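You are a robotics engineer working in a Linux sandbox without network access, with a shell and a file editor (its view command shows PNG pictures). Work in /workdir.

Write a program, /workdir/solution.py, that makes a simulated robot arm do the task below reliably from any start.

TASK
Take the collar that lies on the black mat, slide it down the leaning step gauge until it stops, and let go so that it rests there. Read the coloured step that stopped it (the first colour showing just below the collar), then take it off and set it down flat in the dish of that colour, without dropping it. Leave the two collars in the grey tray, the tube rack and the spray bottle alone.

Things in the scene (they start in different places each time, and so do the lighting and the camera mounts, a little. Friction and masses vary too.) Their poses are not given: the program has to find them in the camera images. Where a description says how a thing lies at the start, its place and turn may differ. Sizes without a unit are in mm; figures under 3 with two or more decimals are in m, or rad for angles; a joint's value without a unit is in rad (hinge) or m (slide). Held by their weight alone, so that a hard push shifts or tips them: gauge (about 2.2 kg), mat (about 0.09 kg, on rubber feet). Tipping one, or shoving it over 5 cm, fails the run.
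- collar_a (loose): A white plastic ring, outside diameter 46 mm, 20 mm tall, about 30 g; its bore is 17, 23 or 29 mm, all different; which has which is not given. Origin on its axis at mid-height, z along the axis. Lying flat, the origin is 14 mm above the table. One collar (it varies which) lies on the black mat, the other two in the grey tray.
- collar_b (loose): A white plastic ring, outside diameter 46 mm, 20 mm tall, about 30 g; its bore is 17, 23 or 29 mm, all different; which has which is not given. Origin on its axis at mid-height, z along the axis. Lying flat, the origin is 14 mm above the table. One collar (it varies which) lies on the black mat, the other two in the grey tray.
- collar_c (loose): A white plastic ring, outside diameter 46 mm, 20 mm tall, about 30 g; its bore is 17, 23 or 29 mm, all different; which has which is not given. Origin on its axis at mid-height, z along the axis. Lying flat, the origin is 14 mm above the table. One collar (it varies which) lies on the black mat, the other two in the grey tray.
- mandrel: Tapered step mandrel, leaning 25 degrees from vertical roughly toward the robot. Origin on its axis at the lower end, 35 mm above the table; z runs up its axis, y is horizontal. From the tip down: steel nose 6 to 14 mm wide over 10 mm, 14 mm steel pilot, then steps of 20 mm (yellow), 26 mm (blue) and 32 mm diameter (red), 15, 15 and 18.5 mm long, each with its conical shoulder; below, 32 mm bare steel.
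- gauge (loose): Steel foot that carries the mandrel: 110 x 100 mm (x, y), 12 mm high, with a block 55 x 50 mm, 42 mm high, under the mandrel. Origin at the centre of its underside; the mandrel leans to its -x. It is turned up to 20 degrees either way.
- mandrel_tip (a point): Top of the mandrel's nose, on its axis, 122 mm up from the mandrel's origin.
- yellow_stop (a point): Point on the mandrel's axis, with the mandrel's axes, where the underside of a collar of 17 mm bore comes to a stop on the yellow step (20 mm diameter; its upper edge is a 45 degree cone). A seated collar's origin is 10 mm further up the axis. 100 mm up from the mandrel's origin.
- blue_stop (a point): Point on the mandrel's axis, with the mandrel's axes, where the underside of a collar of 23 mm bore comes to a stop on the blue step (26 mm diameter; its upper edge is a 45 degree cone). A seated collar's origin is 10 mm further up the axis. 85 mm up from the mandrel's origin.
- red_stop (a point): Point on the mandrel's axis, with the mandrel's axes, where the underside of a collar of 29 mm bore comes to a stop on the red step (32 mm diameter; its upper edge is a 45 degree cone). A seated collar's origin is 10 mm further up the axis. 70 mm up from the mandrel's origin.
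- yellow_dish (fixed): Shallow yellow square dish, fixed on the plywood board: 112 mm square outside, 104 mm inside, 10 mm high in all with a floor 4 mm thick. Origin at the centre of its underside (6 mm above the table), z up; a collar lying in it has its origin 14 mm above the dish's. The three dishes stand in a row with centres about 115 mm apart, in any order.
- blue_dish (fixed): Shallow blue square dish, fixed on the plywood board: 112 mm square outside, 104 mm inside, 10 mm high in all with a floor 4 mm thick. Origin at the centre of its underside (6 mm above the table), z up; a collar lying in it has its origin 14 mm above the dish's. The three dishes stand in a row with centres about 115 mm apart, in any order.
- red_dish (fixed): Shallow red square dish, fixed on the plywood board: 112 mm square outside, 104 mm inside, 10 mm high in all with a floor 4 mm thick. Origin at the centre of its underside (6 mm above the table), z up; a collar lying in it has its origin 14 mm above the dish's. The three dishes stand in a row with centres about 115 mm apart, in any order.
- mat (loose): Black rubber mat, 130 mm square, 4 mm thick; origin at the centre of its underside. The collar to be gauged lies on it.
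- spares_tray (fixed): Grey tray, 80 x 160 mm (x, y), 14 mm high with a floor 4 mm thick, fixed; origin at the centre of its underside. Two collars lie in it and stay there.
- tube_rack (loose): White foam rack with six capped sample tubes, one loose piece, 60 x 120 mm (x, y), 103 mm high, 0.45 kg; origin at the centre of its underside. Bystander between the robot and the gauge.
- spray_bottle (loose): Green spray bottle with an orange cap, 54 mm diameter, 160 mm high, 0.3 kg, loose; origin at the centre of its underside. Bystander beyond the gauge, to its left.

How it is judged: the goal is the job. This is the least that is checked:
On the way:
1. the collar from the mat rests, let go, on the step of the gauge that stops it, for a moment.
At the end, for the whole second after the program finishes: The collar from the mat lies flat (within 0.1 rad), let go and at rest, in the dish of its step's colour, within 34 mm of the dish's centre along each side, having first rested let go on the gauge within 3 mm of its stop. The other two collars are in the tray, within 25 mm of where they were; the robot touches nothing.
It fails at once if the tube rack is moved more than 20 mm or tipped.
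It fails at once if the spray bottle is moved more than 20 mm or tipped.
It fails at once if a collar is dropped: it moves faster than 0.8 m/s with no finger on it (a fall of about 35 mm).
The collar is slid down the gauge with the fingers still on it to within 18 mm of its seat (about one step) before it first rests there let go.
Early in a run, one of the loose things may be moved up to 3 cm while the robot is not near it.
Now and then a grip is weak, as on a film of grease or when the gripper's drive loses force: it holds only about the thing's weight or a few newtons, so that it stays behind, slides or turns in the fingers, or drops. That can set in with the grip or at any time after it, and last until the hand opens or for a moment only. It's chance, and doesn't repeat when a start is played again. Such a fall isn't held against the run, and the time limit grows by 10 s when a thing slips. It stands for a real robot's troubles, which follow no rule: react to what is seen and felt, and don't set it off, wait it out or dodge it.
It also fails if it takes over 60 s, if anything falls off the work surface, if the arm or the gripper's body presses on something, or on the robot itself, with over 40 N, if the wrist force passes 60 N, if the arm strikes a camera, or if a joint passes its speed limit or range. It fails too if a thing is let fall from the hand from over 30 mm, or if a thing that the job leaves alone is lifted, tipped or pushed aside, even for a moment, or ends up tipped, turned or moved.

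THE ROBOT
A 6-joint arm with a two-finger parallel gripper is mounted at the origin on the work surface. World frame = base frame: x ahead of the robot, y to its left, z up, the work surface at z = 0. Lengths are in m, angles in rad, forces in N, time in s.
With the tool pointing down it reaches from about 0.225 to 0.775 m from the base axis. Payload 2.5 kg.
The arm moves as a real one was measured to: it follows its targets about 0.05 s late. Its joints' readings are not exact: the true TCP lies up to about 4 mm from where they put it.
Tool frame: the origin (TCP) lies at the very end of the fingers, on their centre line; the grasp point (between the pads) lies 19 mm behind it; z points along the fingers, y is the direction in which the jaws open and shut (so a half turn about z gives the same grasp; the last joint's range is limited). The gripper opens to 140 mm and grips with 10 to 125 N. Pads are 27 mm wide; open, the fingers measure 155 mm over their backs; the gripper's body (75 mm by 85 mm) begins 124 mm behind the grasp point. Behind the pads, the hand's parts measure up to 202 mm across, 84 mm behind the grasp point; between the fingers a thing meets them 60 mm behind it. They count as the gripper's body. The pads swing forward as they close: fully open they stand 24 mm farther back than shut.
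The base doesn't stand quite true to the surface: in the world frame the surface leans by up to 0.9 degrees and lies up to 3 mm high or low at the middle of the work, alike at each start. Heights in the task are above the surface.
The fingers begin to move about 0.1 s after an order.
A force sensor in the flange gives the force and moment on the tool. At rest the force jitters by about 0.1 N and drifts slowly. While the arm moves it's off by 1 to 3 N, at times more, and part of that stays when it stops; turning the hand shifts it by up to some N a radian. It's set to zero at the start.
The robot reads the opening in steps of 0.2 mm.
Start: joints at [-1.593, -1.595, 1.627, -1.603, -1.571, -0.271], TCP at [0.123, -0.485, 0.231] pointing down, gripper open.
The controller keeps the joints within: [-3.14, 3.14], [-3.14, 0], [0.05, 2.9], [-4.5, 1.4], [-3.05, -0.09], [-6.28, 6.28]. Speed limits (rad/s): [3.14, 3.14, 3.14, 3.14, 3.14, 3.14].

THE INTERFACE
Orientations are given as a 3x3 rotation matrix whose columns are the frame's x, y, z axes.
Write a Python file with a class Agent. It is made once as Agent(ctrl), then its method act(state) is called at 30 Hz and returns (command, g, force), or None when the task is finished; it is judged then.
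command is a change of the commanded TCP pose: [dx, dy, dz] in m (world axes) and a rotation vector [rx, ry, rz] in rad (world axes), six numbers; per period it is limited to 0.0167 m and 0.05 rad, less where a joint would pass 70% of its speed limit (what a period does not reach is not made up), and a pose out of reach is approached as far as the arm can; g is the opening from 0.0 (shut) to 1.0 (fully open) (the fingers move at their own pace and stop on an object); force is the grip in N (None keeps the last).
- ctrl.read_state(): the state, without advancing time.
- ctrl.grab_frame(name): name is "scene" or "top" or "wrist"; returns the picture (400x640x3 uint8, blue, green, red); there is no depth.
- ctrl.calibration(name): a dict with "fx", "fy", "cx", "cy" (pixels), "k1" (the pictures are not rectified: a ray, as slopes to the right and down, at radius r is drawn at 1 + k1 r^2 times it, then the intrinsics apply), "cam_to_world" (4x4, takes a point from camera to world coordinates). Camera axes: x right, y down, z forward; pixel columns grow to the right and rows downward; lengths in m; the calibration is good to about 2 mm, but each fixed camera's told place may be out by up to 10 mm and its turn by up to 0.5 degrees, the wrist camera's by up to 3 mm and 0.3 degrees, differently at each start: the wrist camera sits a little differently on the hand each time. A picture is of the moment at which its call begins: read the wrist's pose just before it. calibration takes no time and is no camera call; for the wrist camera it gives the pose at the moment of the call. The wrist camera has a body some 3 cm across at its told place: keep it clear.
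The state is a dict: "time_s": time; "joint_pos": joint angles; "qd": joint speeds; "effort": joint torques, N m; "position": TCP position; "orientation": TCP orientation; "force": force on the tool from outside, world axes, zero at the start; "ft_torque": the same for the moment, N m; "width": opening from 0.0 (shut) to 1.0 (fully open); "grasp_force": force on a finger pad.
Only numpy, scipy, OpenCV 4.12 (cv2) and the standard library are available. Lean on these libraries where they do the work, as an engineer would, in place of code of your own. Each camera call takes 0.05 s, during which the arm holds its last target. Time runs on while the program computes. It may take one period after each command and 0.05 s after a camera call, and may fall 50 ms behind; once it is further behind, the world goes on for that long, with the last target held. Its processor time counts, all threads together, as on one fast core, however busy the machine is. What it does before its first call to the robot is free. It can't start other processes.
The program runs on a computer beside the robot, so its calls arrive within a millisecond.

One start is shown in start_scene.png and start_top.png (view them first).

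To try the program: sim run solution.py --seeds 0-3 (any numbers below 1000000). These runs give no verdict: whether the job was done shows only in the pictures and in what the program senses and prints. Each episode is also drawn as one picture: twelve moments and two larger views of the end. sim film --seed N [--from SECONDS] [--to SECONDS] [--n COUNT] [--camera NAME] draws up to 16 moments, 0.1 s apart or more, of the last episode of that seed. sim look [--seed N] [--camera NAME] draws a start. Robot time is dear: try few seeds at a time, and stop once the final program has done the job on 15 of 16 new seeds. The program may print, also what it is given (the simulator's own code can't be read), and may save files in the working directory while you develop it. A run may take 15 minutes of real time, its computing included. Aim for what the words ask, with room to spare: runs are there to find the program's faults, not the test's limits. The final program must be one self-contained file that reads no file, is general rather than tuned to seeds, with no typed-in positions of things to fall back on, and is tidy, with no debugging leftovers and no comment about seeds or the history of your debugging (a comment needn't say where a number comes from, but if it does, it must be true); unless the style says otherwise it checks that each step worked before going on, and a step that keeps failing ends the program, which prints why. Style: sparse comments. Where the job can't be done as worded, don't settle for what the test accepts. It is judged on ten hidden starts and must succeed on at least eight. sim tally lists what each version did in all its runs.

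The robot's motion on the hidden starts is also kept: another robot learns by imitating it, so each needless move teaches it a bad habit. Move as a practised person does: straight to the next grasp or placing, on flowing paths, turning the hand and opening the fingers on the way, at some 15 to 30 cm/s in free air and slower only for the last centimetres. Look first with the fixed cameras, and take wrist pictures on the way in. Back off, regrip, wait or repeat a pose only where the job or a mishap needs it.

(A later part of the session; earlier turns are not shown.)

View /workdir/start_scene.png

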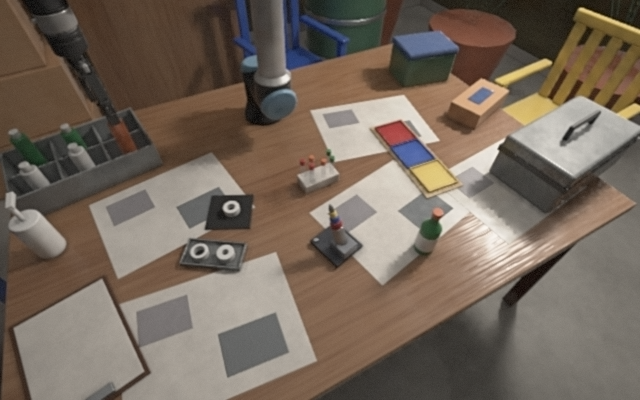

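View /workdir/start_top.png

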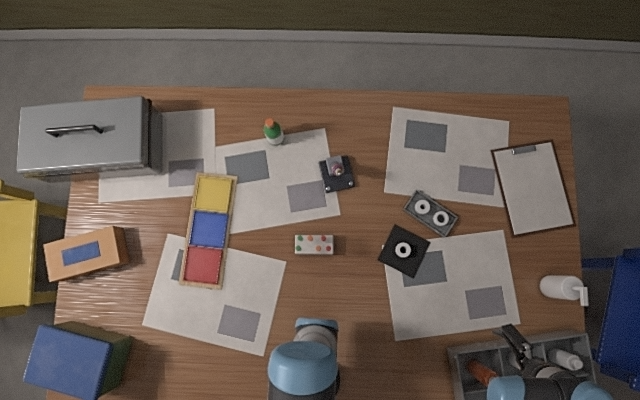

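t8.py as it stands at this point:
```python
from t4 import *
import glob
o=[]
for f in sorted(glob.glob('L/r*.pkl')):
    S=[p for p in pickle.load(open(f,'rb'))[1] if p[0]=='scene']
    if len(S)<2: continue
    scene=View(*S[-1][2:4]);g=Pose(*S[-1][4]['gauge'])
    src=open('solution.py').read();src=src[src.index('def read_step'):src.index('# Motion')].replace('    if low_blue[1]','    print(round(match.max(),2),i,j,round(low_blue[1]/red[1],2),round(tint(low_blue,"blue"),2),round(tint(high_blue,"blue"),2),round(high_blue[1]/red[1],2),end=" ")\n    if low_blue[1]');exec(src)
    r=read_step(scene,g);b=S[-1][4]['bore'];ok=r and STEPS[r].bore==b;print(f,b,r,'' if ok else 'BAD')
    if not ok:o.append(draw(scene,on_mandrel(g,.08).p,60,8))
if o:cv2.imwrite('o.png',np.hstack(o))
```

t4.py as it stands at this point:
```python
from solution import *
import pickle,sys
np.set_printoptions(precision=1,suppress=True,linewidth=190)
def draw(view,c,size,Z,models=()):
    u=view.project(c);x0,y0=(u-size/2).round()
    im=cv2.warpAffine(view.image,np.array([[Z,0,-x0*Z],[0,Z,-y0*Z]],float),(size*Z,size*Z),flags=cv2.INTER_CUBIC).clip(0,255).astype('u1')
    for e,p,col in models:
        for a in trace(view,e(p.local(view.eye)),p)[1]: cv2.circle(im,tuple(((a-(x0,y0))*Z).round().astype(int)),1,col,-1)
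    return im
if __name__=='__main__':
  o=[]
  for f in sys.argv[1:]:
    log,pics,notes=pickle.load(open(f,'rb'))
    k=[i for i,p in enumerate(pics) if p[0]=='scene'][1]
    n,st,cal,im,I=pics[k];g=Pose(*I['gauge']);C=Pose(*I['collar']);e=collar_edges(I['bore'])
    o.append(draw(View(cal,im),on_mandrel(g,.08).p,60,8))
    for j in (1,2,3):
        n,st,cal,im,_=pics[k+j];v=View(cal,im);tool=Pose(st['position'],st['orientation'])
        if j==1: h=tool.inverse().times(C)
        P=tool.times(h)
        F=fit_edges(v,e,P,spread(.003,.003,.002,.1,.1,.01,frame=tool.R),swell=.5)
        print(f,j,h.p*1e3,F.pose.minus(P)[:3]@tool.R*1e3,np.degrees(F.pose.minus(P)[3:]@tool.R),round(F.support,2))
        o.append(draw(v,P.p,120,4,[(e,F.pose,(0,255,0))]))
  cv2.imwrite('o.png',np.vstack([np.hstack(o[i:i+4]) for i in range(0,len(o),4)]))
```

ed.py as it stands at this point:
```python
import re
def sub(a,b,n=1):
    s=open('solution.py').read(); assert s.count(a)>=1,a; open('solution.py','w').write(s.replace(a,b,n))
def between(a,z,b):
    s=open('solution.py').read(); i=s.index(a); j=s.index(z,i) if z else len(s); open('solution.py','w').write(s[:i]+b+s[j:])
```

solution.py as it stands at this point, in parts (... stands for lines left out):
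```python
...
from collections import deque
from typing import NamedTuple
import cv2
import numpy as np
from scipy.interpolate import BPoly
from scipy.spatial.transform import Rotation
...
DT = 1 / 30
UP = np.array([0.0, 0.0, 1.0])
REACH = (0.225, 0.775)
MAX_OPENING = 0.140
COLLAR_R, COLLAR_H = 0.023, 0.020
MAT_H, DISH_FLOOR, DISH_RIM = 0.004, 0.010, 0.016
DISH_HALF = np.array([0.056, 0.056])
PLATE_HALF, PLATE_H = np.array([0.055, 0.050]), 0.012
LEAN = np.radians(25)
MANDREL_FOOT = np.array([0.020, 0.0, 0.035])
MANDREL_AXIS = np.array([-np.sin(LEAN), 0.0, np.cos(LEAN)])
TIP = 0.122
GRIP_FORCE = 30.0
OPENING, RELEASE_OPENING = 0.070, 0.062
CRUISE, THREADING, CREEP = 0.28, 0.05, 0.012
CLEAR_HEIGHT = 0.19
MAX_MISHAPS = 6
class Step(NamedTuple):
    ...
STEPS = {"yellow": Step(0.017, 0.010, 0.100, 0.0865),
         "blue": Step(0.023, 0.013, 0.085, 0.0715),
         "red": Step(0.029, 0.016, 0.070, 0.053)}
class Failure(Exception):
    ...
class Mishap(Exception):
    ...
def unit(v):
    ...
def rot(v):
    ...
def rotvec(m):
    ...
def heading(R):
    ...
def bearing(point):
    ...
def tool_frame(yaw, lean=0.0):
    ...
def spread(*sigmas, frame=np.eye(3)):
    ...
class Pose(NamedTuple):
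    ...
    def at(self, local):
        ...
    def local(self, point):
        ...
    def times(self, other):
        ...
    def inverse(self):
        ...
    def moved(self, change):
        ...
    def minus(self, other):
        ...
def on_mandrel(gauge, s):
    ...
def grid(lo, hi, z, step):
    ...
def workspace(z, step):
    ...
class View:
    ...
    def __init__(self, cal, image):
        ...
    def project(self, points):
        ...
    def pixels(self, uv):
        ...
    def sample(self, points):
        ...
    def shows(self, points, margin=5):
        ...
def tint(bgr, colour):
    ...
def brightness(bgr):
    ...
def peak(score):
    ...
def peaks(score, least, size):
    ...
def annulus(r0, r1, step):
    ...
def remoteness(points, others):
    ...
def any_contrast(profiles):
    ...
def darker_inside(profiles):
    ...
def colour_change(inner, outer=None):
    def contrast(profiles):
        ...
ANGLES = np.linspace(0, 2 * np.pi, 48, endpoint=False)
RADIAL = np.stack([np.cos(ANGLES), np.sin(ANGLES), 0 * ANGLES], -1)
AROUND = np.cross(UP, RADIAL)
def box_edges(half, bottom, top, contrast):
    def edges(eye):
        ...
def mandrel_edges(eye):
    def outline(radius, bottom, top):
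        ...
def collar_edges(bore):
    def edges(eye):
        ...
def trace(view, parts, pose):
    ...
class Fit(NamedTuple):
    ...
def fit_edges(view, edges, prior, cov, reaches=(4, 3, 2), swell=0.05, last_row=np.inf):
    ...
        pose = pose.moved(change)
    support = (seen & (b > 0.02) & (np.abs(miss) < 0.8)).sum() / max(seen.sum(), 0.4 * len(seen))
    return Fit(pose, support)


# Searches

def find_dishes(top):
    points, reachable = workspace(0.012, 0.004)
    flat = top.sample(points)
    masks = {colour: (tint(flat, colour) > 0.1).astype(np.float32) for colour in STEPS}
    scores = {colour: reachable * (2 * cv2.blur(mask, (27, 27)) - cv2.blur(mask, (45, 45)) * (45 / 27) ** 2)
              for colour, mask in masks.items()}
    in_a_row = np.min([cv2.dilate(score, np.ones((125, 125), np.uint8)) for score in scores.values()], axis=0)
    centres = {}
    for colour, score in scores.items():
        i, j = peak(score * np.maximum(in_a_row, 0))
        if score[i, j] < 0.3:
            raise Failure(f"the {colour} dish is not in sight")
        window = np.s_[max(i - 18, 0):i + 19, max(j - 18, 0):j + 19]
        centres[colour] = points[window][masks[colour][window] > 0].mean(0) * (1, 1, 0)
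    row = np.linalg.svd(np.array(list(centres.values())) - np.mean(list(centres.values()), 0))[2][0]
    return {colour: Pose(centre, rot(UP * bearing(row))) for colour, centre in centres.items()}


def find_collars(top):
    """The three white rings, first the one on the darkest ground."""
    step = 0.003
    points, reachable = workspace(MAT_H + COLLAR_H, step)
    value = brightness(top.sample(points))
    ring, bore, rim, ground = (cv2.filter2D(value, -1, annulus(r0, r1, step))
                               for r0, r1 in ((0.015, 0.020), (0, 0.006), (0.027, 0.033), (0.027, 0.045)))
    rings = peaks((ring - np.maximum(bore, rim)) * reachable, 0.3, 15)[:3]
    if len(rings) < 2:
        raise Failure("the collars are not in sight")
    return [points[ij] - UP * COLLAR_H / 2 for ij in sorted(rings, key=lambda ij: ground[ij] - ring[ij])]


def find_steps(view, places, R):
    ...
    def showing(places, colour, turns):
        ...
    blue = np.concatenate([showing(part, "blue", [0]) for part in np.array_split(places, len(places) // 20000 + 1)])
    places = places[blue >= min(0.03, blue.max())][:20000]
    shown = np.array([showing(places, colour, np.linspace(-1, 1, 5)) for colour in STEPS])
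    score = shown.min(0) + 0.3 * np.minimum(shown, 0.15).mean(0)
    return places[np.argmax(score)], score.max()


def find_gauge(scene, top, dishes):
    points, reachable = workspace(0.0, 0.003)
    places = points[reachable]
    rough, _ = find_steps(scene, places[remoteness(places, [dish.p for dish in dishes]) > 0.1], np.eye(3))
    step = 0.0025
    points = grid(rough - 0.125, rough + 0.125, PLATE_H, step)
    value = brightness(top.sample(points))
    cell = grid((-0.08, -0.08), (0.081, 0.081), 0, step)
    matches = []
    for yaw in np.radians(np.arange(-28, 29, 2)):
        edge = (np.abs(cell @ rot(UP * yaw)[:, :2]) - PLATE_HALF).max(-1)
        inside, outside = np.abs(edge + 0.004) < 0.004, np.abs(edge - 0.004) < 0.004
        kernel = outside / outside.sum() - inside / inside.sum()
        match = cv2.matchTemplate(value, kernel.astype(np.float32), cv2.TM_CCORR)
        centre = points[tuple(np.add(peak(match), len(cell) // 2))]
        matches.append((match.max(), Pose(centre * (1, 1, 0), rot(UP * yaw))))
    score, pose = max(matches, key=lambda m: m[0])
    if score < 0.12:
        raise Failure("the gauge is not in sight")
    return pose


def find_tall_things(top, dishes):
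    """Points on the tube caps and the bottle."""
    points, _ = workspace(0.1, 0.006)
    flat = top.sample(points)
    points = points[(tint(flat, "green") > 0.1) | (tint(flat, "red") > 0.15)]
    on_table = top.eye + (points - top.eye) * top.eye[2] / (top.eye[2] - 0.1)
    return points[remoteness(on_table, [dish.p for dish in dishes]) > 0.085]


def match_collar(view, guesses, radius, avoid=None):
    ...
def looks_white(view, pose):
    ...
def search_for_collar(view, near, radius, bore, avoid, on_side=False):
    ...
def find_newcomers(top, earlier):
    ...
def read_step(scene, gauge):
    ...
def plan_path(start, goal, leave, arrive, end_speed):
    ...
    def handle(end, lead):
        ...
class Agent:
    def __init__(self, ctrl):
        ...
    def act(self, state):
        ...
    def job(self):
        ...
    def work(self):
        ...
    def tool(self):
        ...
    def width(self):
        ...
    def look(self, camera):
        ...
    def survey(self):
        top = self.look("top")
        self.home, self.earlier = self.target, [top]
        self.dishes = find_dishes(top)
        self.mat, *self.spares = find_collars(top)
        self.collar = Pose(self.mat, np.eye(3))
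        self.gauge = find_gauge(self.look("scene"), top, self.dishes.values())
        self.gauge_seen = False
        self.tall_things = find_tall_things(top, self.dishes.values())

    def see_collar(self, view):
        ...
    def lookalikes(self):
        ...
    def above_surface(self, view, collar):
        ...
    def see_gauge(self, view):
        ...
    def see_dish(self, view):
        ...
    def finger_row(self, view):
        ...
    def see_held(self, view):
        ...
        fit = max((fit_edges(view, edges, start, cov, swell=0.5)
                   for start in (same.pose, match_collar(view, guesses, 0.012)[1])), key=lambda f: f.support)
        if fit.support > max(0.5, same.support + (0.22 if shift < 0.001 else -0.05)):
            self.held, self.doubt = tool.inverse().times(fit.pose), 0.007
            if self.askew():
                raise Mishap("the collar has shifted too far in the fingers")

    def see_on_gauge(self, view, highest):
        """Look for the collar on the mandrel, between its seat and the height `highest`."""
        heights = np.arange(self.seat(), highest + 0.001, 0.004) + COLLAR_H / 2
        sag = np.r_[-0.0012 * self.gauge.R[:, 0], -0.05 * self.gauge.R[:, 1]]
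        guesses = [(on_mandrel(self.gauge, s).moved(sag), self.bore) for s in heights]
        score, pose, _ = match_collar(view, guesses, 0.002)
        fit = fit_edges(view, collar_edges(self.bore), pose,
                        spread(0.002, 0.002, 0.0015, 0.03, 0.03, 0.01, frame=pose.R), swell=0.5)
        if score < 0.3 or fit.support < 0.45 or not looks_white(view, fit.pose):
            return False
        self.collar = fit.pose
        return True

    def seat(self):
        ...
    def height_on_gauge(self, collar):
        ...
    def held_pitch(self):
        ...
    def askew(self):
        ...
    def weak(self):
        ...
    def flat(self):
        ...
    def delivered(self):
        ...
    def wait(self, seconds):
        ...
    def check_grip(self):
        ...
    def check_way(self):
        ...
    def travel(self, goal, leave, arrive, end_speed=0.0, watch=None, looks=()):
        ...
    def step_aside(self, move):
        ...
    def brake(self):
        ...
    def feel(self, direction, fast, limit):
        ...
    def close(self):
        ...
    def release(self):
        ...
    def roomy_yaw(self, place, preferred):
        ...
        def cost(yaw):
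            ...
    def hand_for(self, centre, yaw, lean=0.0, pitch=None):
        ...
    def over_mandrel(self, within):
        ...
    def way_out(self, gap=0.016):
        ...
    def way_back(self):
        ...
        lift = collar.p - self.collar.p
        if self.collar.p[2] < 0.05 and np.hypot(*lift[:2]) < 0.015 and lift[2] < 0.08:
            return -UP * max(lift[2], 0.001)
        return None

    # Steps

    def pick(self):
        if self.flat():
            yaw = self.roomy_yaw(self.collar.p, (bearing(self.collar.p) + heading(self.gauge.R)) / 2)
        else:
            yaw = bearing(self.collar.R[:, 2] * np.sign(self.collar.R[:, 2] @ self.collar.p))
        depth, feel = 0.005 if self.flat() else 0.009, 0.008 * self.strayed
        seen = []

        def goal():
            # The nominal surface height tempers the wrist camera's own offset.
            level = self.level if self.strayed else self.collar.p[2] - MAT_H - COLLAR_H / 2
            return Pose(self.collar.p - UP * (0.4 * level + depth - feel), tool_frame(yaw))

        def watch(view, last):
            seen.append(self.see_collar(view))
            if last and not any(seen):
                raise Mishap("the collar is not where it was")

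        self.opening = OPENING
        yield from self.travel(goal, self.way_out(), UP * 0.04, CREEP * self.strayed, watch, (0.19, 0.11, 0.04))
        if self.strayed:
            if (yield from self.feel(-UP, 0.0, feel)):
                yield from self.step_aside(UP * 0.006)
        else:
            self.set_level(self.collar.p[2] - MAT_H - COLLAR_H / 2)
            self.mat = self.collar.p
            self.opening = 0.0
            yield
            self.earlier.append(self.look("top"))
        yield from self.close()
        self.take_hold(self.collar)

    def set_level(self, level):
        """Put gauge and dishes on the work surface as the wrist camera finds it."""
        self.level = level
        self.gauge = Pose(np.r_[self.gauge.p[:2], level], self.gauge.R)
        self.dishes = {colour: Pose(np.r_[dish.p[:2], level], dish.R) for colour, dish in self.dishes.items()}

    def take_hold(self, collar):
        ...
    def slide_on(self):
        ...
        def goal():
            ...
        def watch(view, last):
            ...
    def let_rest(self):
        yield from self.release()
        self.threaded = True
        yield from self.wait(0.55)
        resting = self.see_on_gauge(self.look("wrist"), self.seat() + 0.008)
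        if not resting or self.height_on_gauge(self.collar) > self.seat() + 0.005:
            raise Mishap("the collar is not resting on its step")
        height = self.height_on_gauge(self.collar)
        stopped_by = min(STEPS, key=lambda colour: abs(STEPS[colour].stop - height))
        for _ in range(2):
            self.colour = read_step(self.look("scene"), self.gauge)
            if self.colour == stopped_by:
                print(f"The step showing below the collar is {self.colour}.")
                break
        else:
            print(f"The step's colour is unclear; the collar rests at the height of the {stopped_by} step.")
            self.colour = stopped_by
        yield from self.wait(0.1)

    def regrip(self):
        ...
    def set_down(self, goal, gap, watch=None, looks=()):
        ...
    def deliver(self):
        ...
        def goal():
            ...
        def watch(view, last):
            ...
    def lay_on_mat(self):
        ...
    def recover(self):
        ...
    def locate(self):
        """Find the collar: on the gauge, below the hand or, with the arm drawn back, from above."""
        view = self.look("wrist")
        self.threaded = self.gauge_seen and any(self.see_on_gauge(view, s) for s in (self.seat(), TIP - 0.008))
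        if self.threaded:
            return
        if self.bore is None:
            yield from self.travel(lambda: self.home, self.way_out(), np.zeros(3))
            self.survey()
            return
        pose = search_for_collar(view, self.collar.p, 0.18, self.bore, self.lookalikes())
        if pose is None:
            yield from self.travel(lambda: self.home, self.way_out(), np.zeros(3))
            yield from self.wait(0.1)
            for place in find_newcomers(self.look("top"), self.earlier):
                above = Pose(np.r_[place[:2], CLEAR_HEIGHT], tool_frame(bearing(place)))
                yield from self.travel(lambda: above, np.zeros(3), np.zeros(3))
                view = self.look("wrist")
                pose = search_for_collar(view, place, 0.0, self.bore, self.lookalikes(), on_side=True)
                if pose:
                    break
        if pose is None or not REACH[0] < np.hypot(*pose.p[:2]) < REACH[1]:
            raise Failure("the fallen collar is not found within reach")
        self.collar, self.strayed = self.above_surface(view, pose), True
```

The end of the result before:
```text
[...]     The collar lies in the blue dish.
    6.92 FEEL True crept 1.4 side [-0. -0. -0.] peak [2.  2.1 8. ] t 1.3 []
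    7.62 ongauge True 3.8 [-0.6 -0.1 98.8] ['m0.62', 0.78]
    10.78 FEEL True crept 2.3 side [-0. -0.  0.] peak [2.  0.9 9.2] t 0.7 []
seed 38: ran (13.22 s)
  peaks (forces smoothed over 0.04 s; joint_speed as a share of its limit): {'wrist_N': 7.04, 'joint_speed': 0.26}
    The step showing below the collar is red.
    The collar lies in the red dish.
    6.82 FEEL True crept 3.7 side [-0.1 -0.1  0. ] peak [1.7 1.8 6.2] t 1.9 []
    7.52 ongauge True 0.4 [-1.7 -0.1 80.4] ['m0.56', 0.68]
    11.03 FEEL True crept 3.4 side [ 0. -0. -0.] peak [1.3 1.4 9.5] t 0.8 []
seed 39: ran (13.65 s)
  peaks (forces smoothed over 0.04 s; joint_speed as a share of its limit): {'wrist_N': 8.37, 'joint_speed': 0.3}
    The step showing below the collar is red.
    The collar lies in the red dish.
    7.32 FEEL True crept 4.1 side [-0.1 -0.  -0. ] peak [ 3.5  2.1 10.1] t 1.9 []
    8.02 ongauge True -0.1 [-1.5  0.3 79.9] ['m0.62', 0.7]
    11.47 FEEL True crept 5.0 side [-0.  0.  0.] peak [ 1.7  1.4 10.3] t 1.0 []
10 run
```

```bash
cd /workdir; grep -A26 "^seed 37: ran" out.txt; grep -A28 "^seed 31: ran" out.txt | tail -12; python3 t8.py | grep BAD; f=$(grep -A6 "^seed 37: ran" out.txt | grep -o "L/r.*pkl"); python3 t4.py $f
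```

View /workdir/o.png

```text
seed 37: ran (12.97 s)
  peaks (forces smoothed over 0.04 s; joint_speed as a share of its limit): {'wrist_N': 6.9, 'joint_speed': 0.38}
  printed:
    The step's colour is unclear; the collar rests at the height of the blue step.
    The collar lies in the blue dish.
    L/r15929982.pkl cpu [ 26.2  29.   31.5 122.9]
    1.23 collar True [ 400.8 -345.4   11. ] 0.023 ['m0.95', 0.78]
    1.62 collar True [ 400.7 -344.1    8.4] 0.023 ['m0.95', 0.81]
    1.97 collar True [ 399.9 -343.     6.6] 0.023 ['m0.93', 0.89]
    2.60 hold [-0.5 -1.3 -1.8] -0.0 [0.78]
    2.88 held [-0.5 -1.3 -1.8] -0.0 [0.79]
    4.33 held [-0.5 -1.3 -1.8] -0.0 [0.78]
    4.33 gauge None [564.4  95.6 118.3] 8.2 [0.74, 0.3]
    4.75 held [-0.5 -1.3 -1.8] -0.0 [0.67]
    4.75 gauge None [564.4  95.6 118.3] 8.0 [0.73, 0.35]
    5.20 held [-0.5 -1.3 -1.8] -0.0 [0.78]
    5.20 gauge None [564.7  93.9 118.3] 7.9 [0.67, 0.48]
    6.92 FEEL True crept 1.4 side [-0. -0. -0.] peak [2.  2.1 8. ] t 1.3 []
    7.62 ongauge True 3.8 [-0.6 -0.1 98.8] ['m0.62', 0.78]
    8.07 hold [-0.9 -1.  -3.9] 2.7 [0.62]
    9.38 held [-0.9 -1.  -3.9] 2.7 [0.64]
    9.38 dish [627.  287.6  -7.4] [0.96]
    9.77 held [-0.9 -1.  -3.9] 2.7 [0.8]
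    9.77 dish [624.8 288.7  -7.4] [0.95]
    10.78 FEEL True crept 2.3 side [-0. -0.  0.] peak [2.  0.9 9.2] t 0.7 []
    11.62 collar True [625.  288.2  13.4] 0.023 ['m0.89', 0.95]
seed 38: ran (13.22 s)
    4.87 gauge None [607.1 -11.2 124.3] -1.5 [0.6, 0.62]
    7.05 FEEL True crept 2.7 side [-0.  -0.1  0. ] peak [1.7 2.7 8.5] t 1.8 []
    7.75 ongauge True 0.2 [-1.1  0.2 80.2] ['m0.54', 0.68]
    8.15 hold [-1.1  2.6 -4.3] 3.3 [0.66]
    10.63 held [-1.1  2.6 -4.3] 3.3 [0.69]
    10.63 dish [400.3 326.7  -1.3] [0.98]
    11.02 held [-1.1  2.6 -4.3] 3.3 [0.7]
    11.02 dish [400.2 329.2  -1.3] [0.83]
    11.83 FEEL True crept -0.5 side [-0.1 -0.   0. ] peak [ 2.7  0.8 10.3] t 0.5 []
    12.67 collar True [398.9 328.2  21.1] 0.029 ['m0.83', 0.89]
seed 32: ran (13.12 s)
  peaks (forces smoothed over 0.04 s; joint_speed as a share of its limit): {'wrist_N': 10.22, 'joint_speed': 0.22}
0.11 43 60 0.87 -0.05 -0.03 1.16 L/r15929982.pkl 0.023 yellow BAD
L/r15929982.pkl 1 [-1.  -0.9 -4. ] [ 4.1 -2.2  1.9] [-1.2 -5.  -0.1] 0.51
L/r15929982.pkl 2 [-1.  -0.9 -4. ] [-0.2 -0.1  0.9] [-0.2  0.3  0. ] 0.72
L/r15929982.pkl 3 [-1.  -0.9 -4. ] [-0.4  0.1  1.7] [-1.8  1.7 -0. ] 0.7
```

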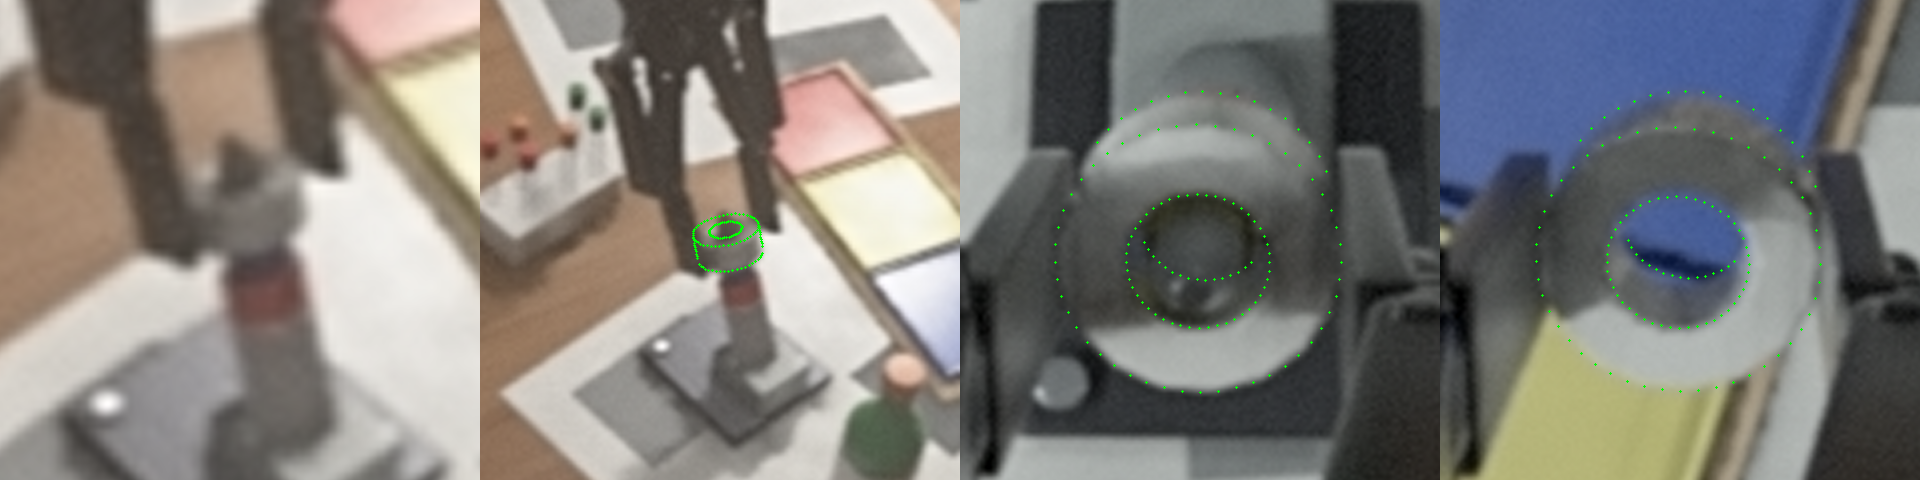

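```bash
cd /workdir; cat > e9.py <<'E'
from ed import *
sub('''    def see_on_gauge(self, view, highest):
        """Look for the collar on the mandrel, between its seat and the height `highest`."""
        heights = np.arange(self.seat(), highest + 0.001, 0.004) + COLLAR_H / 2
''','''    def see_on_gauge(self, view, heights):
        """Look for the collar on the mandrel with its underside at one of `heights`."""
''')
sub("on_mandrel(self.gauge, s).moved(sag)","on_mandrel(self.gauge, s + COLLAR_H / 2).moved(sag)")
sub('''        resting = self.see_on_gauge(self.look("wrist"), self.seat() + 0.008)
        if not resting or self.height_on_gauge(self.collar) > self.seat() + 0.005:
            raise Mishap("the collar is not resting on its step")
        height = self.height_on_gauge(self.collar)
''','''        resting = self.see_on_gauge(self.look("wrist"), (self.seat(), self.height_on_gauge(self.collar)))
        height = self.height_on_gauge(self.collar)
        if not resting or height > self.seat() + 0.005:
            raise Mishap("the collar is not resting on its step")
''')
sub('''        self.threaded = self.gauge_seen and any(self.see_on_gauge(view, s) for s in (self.seat(), TIP - 0.008))
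''','''        heights = np.arange(self.seat(), TIP - 0.007, 0.004) if self.gauge_seen else ()
        self.threaded = any(self.see_on_gauge(view, [height]) for height in heights)
''')
E
python3 e9.py; cat > t9.py <<'E'
from solution import *
import glob,pickle
seen=set();rows=[]
for f in sorted(glob.glob('L/r*.pkl')):
    pics=pickle.load(open(f,'rb'))[1];top=View(*pics[0][2:4]);sc=View(*pics[1][2:4])
    key=tuple(top.eye.round(4))
    if key in seen: continue
    seen.add(key)
    D=find_dishes(top).values()
    points, reachable = workspace(0.0, 0.003);pl=points[reachable];pl=pl[remoteness(pl,[x.p for x in D])>.1]
    p,s=find_steps(sc,pl,np.eye(3));p2,s2=find_steps(sc,pl[remoteness(pl,[p])>.04],np.eye(3))
    src=open('solution.py').read();G=dict(globals());out=[];G['out']=out
    a=src[src.index('def find_dishes'):src.index('def find_tall')].replace('    if score < 0.12:','    out.append(score)\n    if score < 0.12:').replace('        if score[i, j] < 0.3:','        out.append(score[i,j])\n        if score[i, j] < 0.3:').replace('    if len(rings) < 2:','    q=sorted([ring[ij]-ground[ij] for ij in rings]);out.extend([len(rings),q[-1]-q[-2]])\n    if len(rings) < 2:');exec(a,G)
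    G['find_dishes'](top);G['find_collars'](top);g=G['find_gauge'](sc,top,D)
    rows.append([s,s2,s-s2,*out,np.linalg.norm(g.p-p)])
np.set_printoptions(precision=2,suppress=True,linewidth=150);R=np.array(rows);print(len(R),'stack 2nd gap | dishes x3 | nrings matgap | plate dist');print(np.sort(R,0)[[0,1,2,len(R)//2,-2,-1]])
E
python3 t9.py
```

```text
37 stack 2nd gap | dishes x3 | nrings matgap | plate dist
[[ 0.05 -0.42  0.08  0.74  0.85  0.84  3.    0.27  0.25  0.  ]
 [ 0.06 -0.28  0.12  0.74  0.87  0.84  3.    0.33  0.29  0.  ]
 [ 0.07 -0.22  0.12  0.76  0.87  0.85  3.    0.38  0.33  0.  ]
 [ 0.12 -0.08  0.23  0.85  0.89  0.88  3.    0.65  0.57  0.01]
 [ 0.22 -0.01  0.33  0.91  0.93  0.96  3.    0.8   0.74  0.03]
 [ 0.22 -0.01  0.59  0.91  0.94  0.96  3.    0.82  0.76  0.03]]
```

```bash
cd /workdir; python3 - <<'E'
from ed import *
sub("score < 0.3 or fit.support < 0.45 or not looks_white","score < 0.4 or fit.support < 0.5 or not looks_white")
E
cat > inj3.py <<'E'
A2 = Agent
class Agent(A2):
    used=(); on=False
    def act(s, st):
        if s.held and s.last_step[2]>.002 and s.colour not in s.used: s.used+=(s.colour,); s.on=True; print('INJECT',st['time_s'])
        if s.opening>0: s.on=False
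        return super().act(dict(st,grasp_force=3.) if s.on else st)
E
python3 mk.py inj3.py; cp dev.py inject_weak.py; sim run inject_weak.py --seeds 40-41 | grep -vE "^ *[0-9.]+ (held|dish|gauge) "
```

```text
seed 40: ran (20.43 s, 0.35 s of it while the program computed)
  peaks (forces smoothed over 0.04 s; joint_speed as a share of its limit): {'wrist_N': 9.65, 'joint_speed': 0.29}
  printed:
    INJECT 2.7167
    2.7 s: the grip has gone weak.
    The step showing below the collar is blue.
    INJECT 12.55
    12.6 s: the grip has gone weak.
    The collar lies in the blue dish.
    L/r16040541.pkl cpu [ 23.6  34.8 103.9 436. ]
    1.20 collar True [ 423.7 -363.1   12.7] 0.023 ['m0.94', 0.45]
    1.55 collar True [ 423.5 -363.2   10.8] 0.023 ['m0.95', 0.52]
    1.90 collar True [ 422.2 -363.     8.3] 0.023 ['m0.95', 0.96]
    2.53 hold [-0.7 -2.6 -2.5] 0.0 [0.88]
    3.95 FEEL True crept 5.0 side [-0.2 -0.1 -0. ] peak [ 4.2  1.3 11.9] t 0.8 []
    4.35 located False [ 423.1 -360.7    9. ] [0. 0. 1.] [0.31, 'm0.94', 0.97]
    4.75 collar True [ 423.  -360.7    8.8] 0.023 ['m0.95', 0.96]
    5.43 collar True [ 423.1 -360.7    8.5] 0.023 ['m0.96', 0.95]
    6.62 FEEL False crept 8.2 side [0. 0. 0.] peak [1.2 1.  1.2] t 0.7 []
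    6.85 hold [-0.2 -2.5 -2.5] -0.4 [0.88]
    11.27 FEEL True crept 6.2 side [-0.1  0.  -0. ] peak [1.4 2.  6.7] t 1.7 []
    11.97 ongauge True 0.8 [-1.2  0.4 95.8] ['m0.71', 0.82]
    12.37 hold [-1.6 -2.3 -2.3] 1.0 [0.69]
    13.85 FEEL True crept 5.5 side [-0.1  0.  -0. ] peak [2.  1.5 9.5] t 0.9 []
    14.25 ongauge True 0.6 [-1.   0.5 95.6] ['m0.72', 0.84]
    14.25 located True [680.9   2.2 115.6] [-0.4  0.1  0.9] []
    14.53 hold [-1.2 -2.4 -2.8] 1.2 [0.74]
    18.25 FEEL True crept 10.2 side [-0.  0.  0.] peak [ 1.9  1.6 13.3] t 1.4 []
    19.08 collar True [439.  266.1  16.9] 0.023 ['m0.87', 0.93]
seed 41: ran (19.47 s, 0.35 s of it while the program computed)
  peaks (forces smoothed over 0.04 s; joint_speed as a share of its limit): {'wrist_N': 9.39, 'joint_speed': 0.28}
  printed:
    INJECT 2.75
    2.8 s: the grip has gone weak.
    The step showing below the collar is yellow.
    INJECT 12.2167
    12.2 s: the grip has gone weak.
    The collar lies in the yellow dish.
    L/r16028087.pkl cpu [ 26.7  34.6 103.6 421.4]
    1.23 collar True [ 388.2 -321.5   13.4] 0.017 ['m0.95', 0.82]
    1.58 collar True [ 388.7 -320.6   12.5] 0.017 ['m0.95', 0.86]
    1.93 collar True [ 388.8 -320.1   12.5] 0.017 ['m0.93', 0.93]
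    2.57 hold [ 0.  -0.2 -4.3] -0.1 [0.83]
    3.98 FEEL False crept 7.1 side [0. 0. 0.] peak [1.2 0.9 2.5] t 0.8 []
    4.38 located False [ 388.5 -320.    11.8] [ 0. -0.  1.] [0.23, 'm0.91', 0.94]
    4.78 collar True [ 388.5 -320.    11.9] 0.017 ['m0.92', 0.96]
    5.43 collar True [ 388.6 -320.3   12.3] 0.017 ['m0.94', 0.92]
    6.62 FEEL False crept 8.1 side [0. 0. 0.] peak [1.3 1.4 1.3] t 0.7 []
    6.85 hold [-0.2 -0.1 -3.9] -1.3 [0.85]
    10.93 FEEL True crept 6.2 side [-0. -0. -0.] peak [ 2.4  1.3 12.2] t 1.4 []
    11.63 ongauge True -0.3 [ -0.9   0.1 109.7] ['m0.69', 0.75]
    12.03 hold [-1.2 -0.4 -3.3] 2.8 [0.68]
    13.48 FEEL True crept 6.1 side [-0.1 -0.  -0. ] peak [2.3 1.  9.4] t 0.9 []
    13.88 ongauge True -0.4 [ -1.    0.2 109.6] ['m0.71', 0.8]
    13.88 located True [567.2  43.3 132.4] [-0.5 -0.1  0.9] []
    14.17 hold [-1.2 -0.4 -3.2] 2.8 [0.67]
    17.28 FEEL True crept 9.6 side [-0. -0.  0.] peak [ 2.   1.  11.6] t 1.3 []
    18.12 collar True [545.8 215.6  16.2] 0.017 ['m0.78', 0.83]
seed 40 drawn, picture: /workdir/pics/film_59_40.png
seed 41 drawn, picture: /workdir/pics/film_59_41.png
2 run
```

```bash
cd /workdir; cat > e10.py <<'E'
from ed import *
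between("    def pick(self):","        if self.flat():",'''    def pick(self):
        offset = self.target.local(self.collar.p)
        astride = self.strayed and self.flat() and np.linalg.norm(offset + UP * 0.004) < 0.005
        if not astride:
            yield from self.approach()
        if not self.strayed:
            self.set_level(self.collar.p[2] - MAT_H - COLLAR_H / 2)
            self.mat = self.collar.p
            self.opening = 0.0
            yield
            self.earlier.append(self.look("top"))
        yield from self.close()
        self.take_hold(self.collar)

    def approach(self):
''')
between("        if self.strayed:\n            if (yield","    def set_level",'''        if self.strayed and (yield from self.feel(-UP, 0.0, feel)):
            yield from self.step_aside(UP * 0.006)

''')
E
python3 e10.py; python3 mk.py inj3.py; cp dev.py inject_weak.py; sim run inject_weak.py --seeds 41-41 | grep -vE "^ *[0-9.]+ (held|dish|gauge) " | head -18
cat > inj4.py <<'E'
A2 = Agent
class Agent(A2):
    did=False
    def take_hold(s,c):
        super().take_hold(c)
        if not s.did: s.did=True; s.held=Pose(s.held.p,rot([0,1.55,0])@s.held.R)
E
python3 mk.py inj4.py; cp dev.py inject_lay.py; sim run inject_lay.py --seeds 2-3 | grep -vE "^ *[0-9.]+ (held|dish|gauge) "
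```

```text
seed 41: ran (17.72 s, 0.31 s of it while the program computed)
  peaks (forces smoothed over 0.04 s; joint_speed as a share of its limit): {'wrist_N': 15.83, 'joint_speed': 0.28}
  printed:
    INJECT 2.75
    2.8 s: the grip has gone weak.
    The step showing below the collar is yellow.
    INJECT 10.4083
    10.4 s: the grip has gone weak.
    The collar lies in the yellow dish.
    L/r16087107.pkl cpu [ 22.7  30.   96.9 327.3]
    1.23 collar True [ 388.2 -321.5   13.4] 0.017 ['m0.95', 0.82]
    1.58 collar True [ 388.7 -320.6   12.5] 0.017 ['m0.95', 0.86]
    1.93 collar True [ 388.8 -320.1   12.5] 0.017 ['m0.93', 0.93]
    2.57 hold [ 0.  -0.2 -4.3] -0.1 [0.83]
    3.98 FEEL True crept 5.2 side [-0.3 -0.3 -0. ] peak [ 6.4  4.4 19.1] t 0.8 []
    4.38 located False [ 388.4 -319.8   11.7] [ 0. -0.  1.] [0.26, 'm0.91', 0.93]
    4.97 hold [-0.2 -0.2 -3.1] -0.9 [0.92]
    9.12 FEEL True crept 6.7 side [-0. -0. -0.] peak [ 1.6  1.5 10. ] t 1.4 []
seed 2: ran (21.05 s, 0.22 s of it while the program computed)
  peaks (forces smoothed over 0.04 s; joint_speed as a share of its limit): {'wrist_N': 6.62, 'joint_speed': 0.47}
  printed:
    The step showing below the collar is yellow.
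    The collar lies in the yellow dish.
    L/r16120362.pkl cpu [ 25.1  30.3  96.  247.3]
    1.00 collar True [ 345.4 -432.4   12.7] 0.017 ['m0.95', 0.72]
    1.35 collar True [ 345.2 -432.     9.8] 0.017 ['m0.95', 0.85]
    1.70 collar True [ 344.6 -431.4    8.4] 0.017 ['m0.92', 0.92]
    2.33 hold [-0.4  0.3 -2.6] -0.0 [0.84]
    6.18 FEEL True crept 17.2 side [ 0. -0.  0.] peak [4.2 1.3 4.5] t 1.9 []
    7.02 located False [ 357.8 -432.2    7.7] [0. 0. 1.] ['m0.90', 0.93]
    8.48 collar True [ 356.2 -431.     7.8] 0.017 ['m0.94', 0.96]
    9.63 FEEL False crept 8.3 side [0. 0. 0.] peak [0.5 1.  1. ] t 0.7 []
    9.87 hold [-0.7  0.3 -2.5] -1.0 [0.79]
    14.18 FEEL True crept 7.4 side [-0.2 -0.  -0. ] peak [3.3 1.9 6.7] t 1.5 []
    14.88 ongauge True -0.3 [ -2.    0.2 109.7] ['m0.72', 0.79]
    15.28 hold [-2.9  0.2 -2.6] 2.2 [0.72]
    18.87 FEEL True crept 5.7 side [-0.  0.  0.] peak [1.5 1.1 9. ] t 1.0 []
    19.70 collar True [449.7 323.8  15.6] 0.017 ['m0.83', 0.87]
seed 3: ran (21.82 s, 0.21 s of it while the program computed)
  peaks (forces smoothed over 0.04 s; joint_speed as a share of its limit): {'wrist_N': 6.9, 'joint_speed': 0.48}
  printed:
    The step showing below the collar is blue.
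    The collar lies in the blue dish.
    L/r16122392.pkl cpu [ 24.   29.6  96.4 250.8]
    1.73 collar True [ 475.2 -173.6   13.7] 0.023 ['m0.95', 0.89]
    2.08 collar True [ 475.2 -173.    12.9] 0.023 ['m0.96', 0.8]
    2.43 collar True [ 475.2 -173.    13.6] 0.023 ['m0.93', 0.95]
    3.07 hold [-0.  -0.3 -4.9] -0.0 [0.81]
    6.75 FEEL True crept 14.3 side [ 0. -0.  0.] peak [4.7 1.9 4.9] t 1.7 []
    7.58 located False [ 491.2 -165.9   12.6] [0. 0. 1.] ['m0.93', 0.95, 'm0.43', 0.95]
    7.84 collar True [ 491.3 -165.9   12.3] 0.023 ['m0.94', 0.92]
    9.22 collar True [ 492.7 -165.4   12.8] 0.023 ['m0.92', 0.89]
    10.34 FEEL False crept 8.2 side [0. 0. 0.] peak [0.7 1.  1.3] t 0.7 []
    10.57 hold [-0.2 -0.1 -4.2] -1.2 [0.79]
    14.49 FEEL True crept 8.1 side [-0.1  0.1 -0. ] peak [2.5 1.1 8.8] t 1.9 []
    15.19 ongauge True -0.2 [-0.9 -0.2 94.8] ['m0.67', 0.82]
    15.59 hold [-1.3 -0.3 -5.1] 1.5 [0.64]
    19.64 FEEL True crept 13.1 side [ 0. -0. -0.] peak [1.  1.4 8.7] t 1.6 []
    20.48 collar True [540.3 345.   19. ] 0.023 ['m0.84', 0.85]
seed 2 drawn, picture: /workdir/pics/film_62_2.png
seed 3 drawn, picture: /workdir/pics/film_62_3.png
2 run
```

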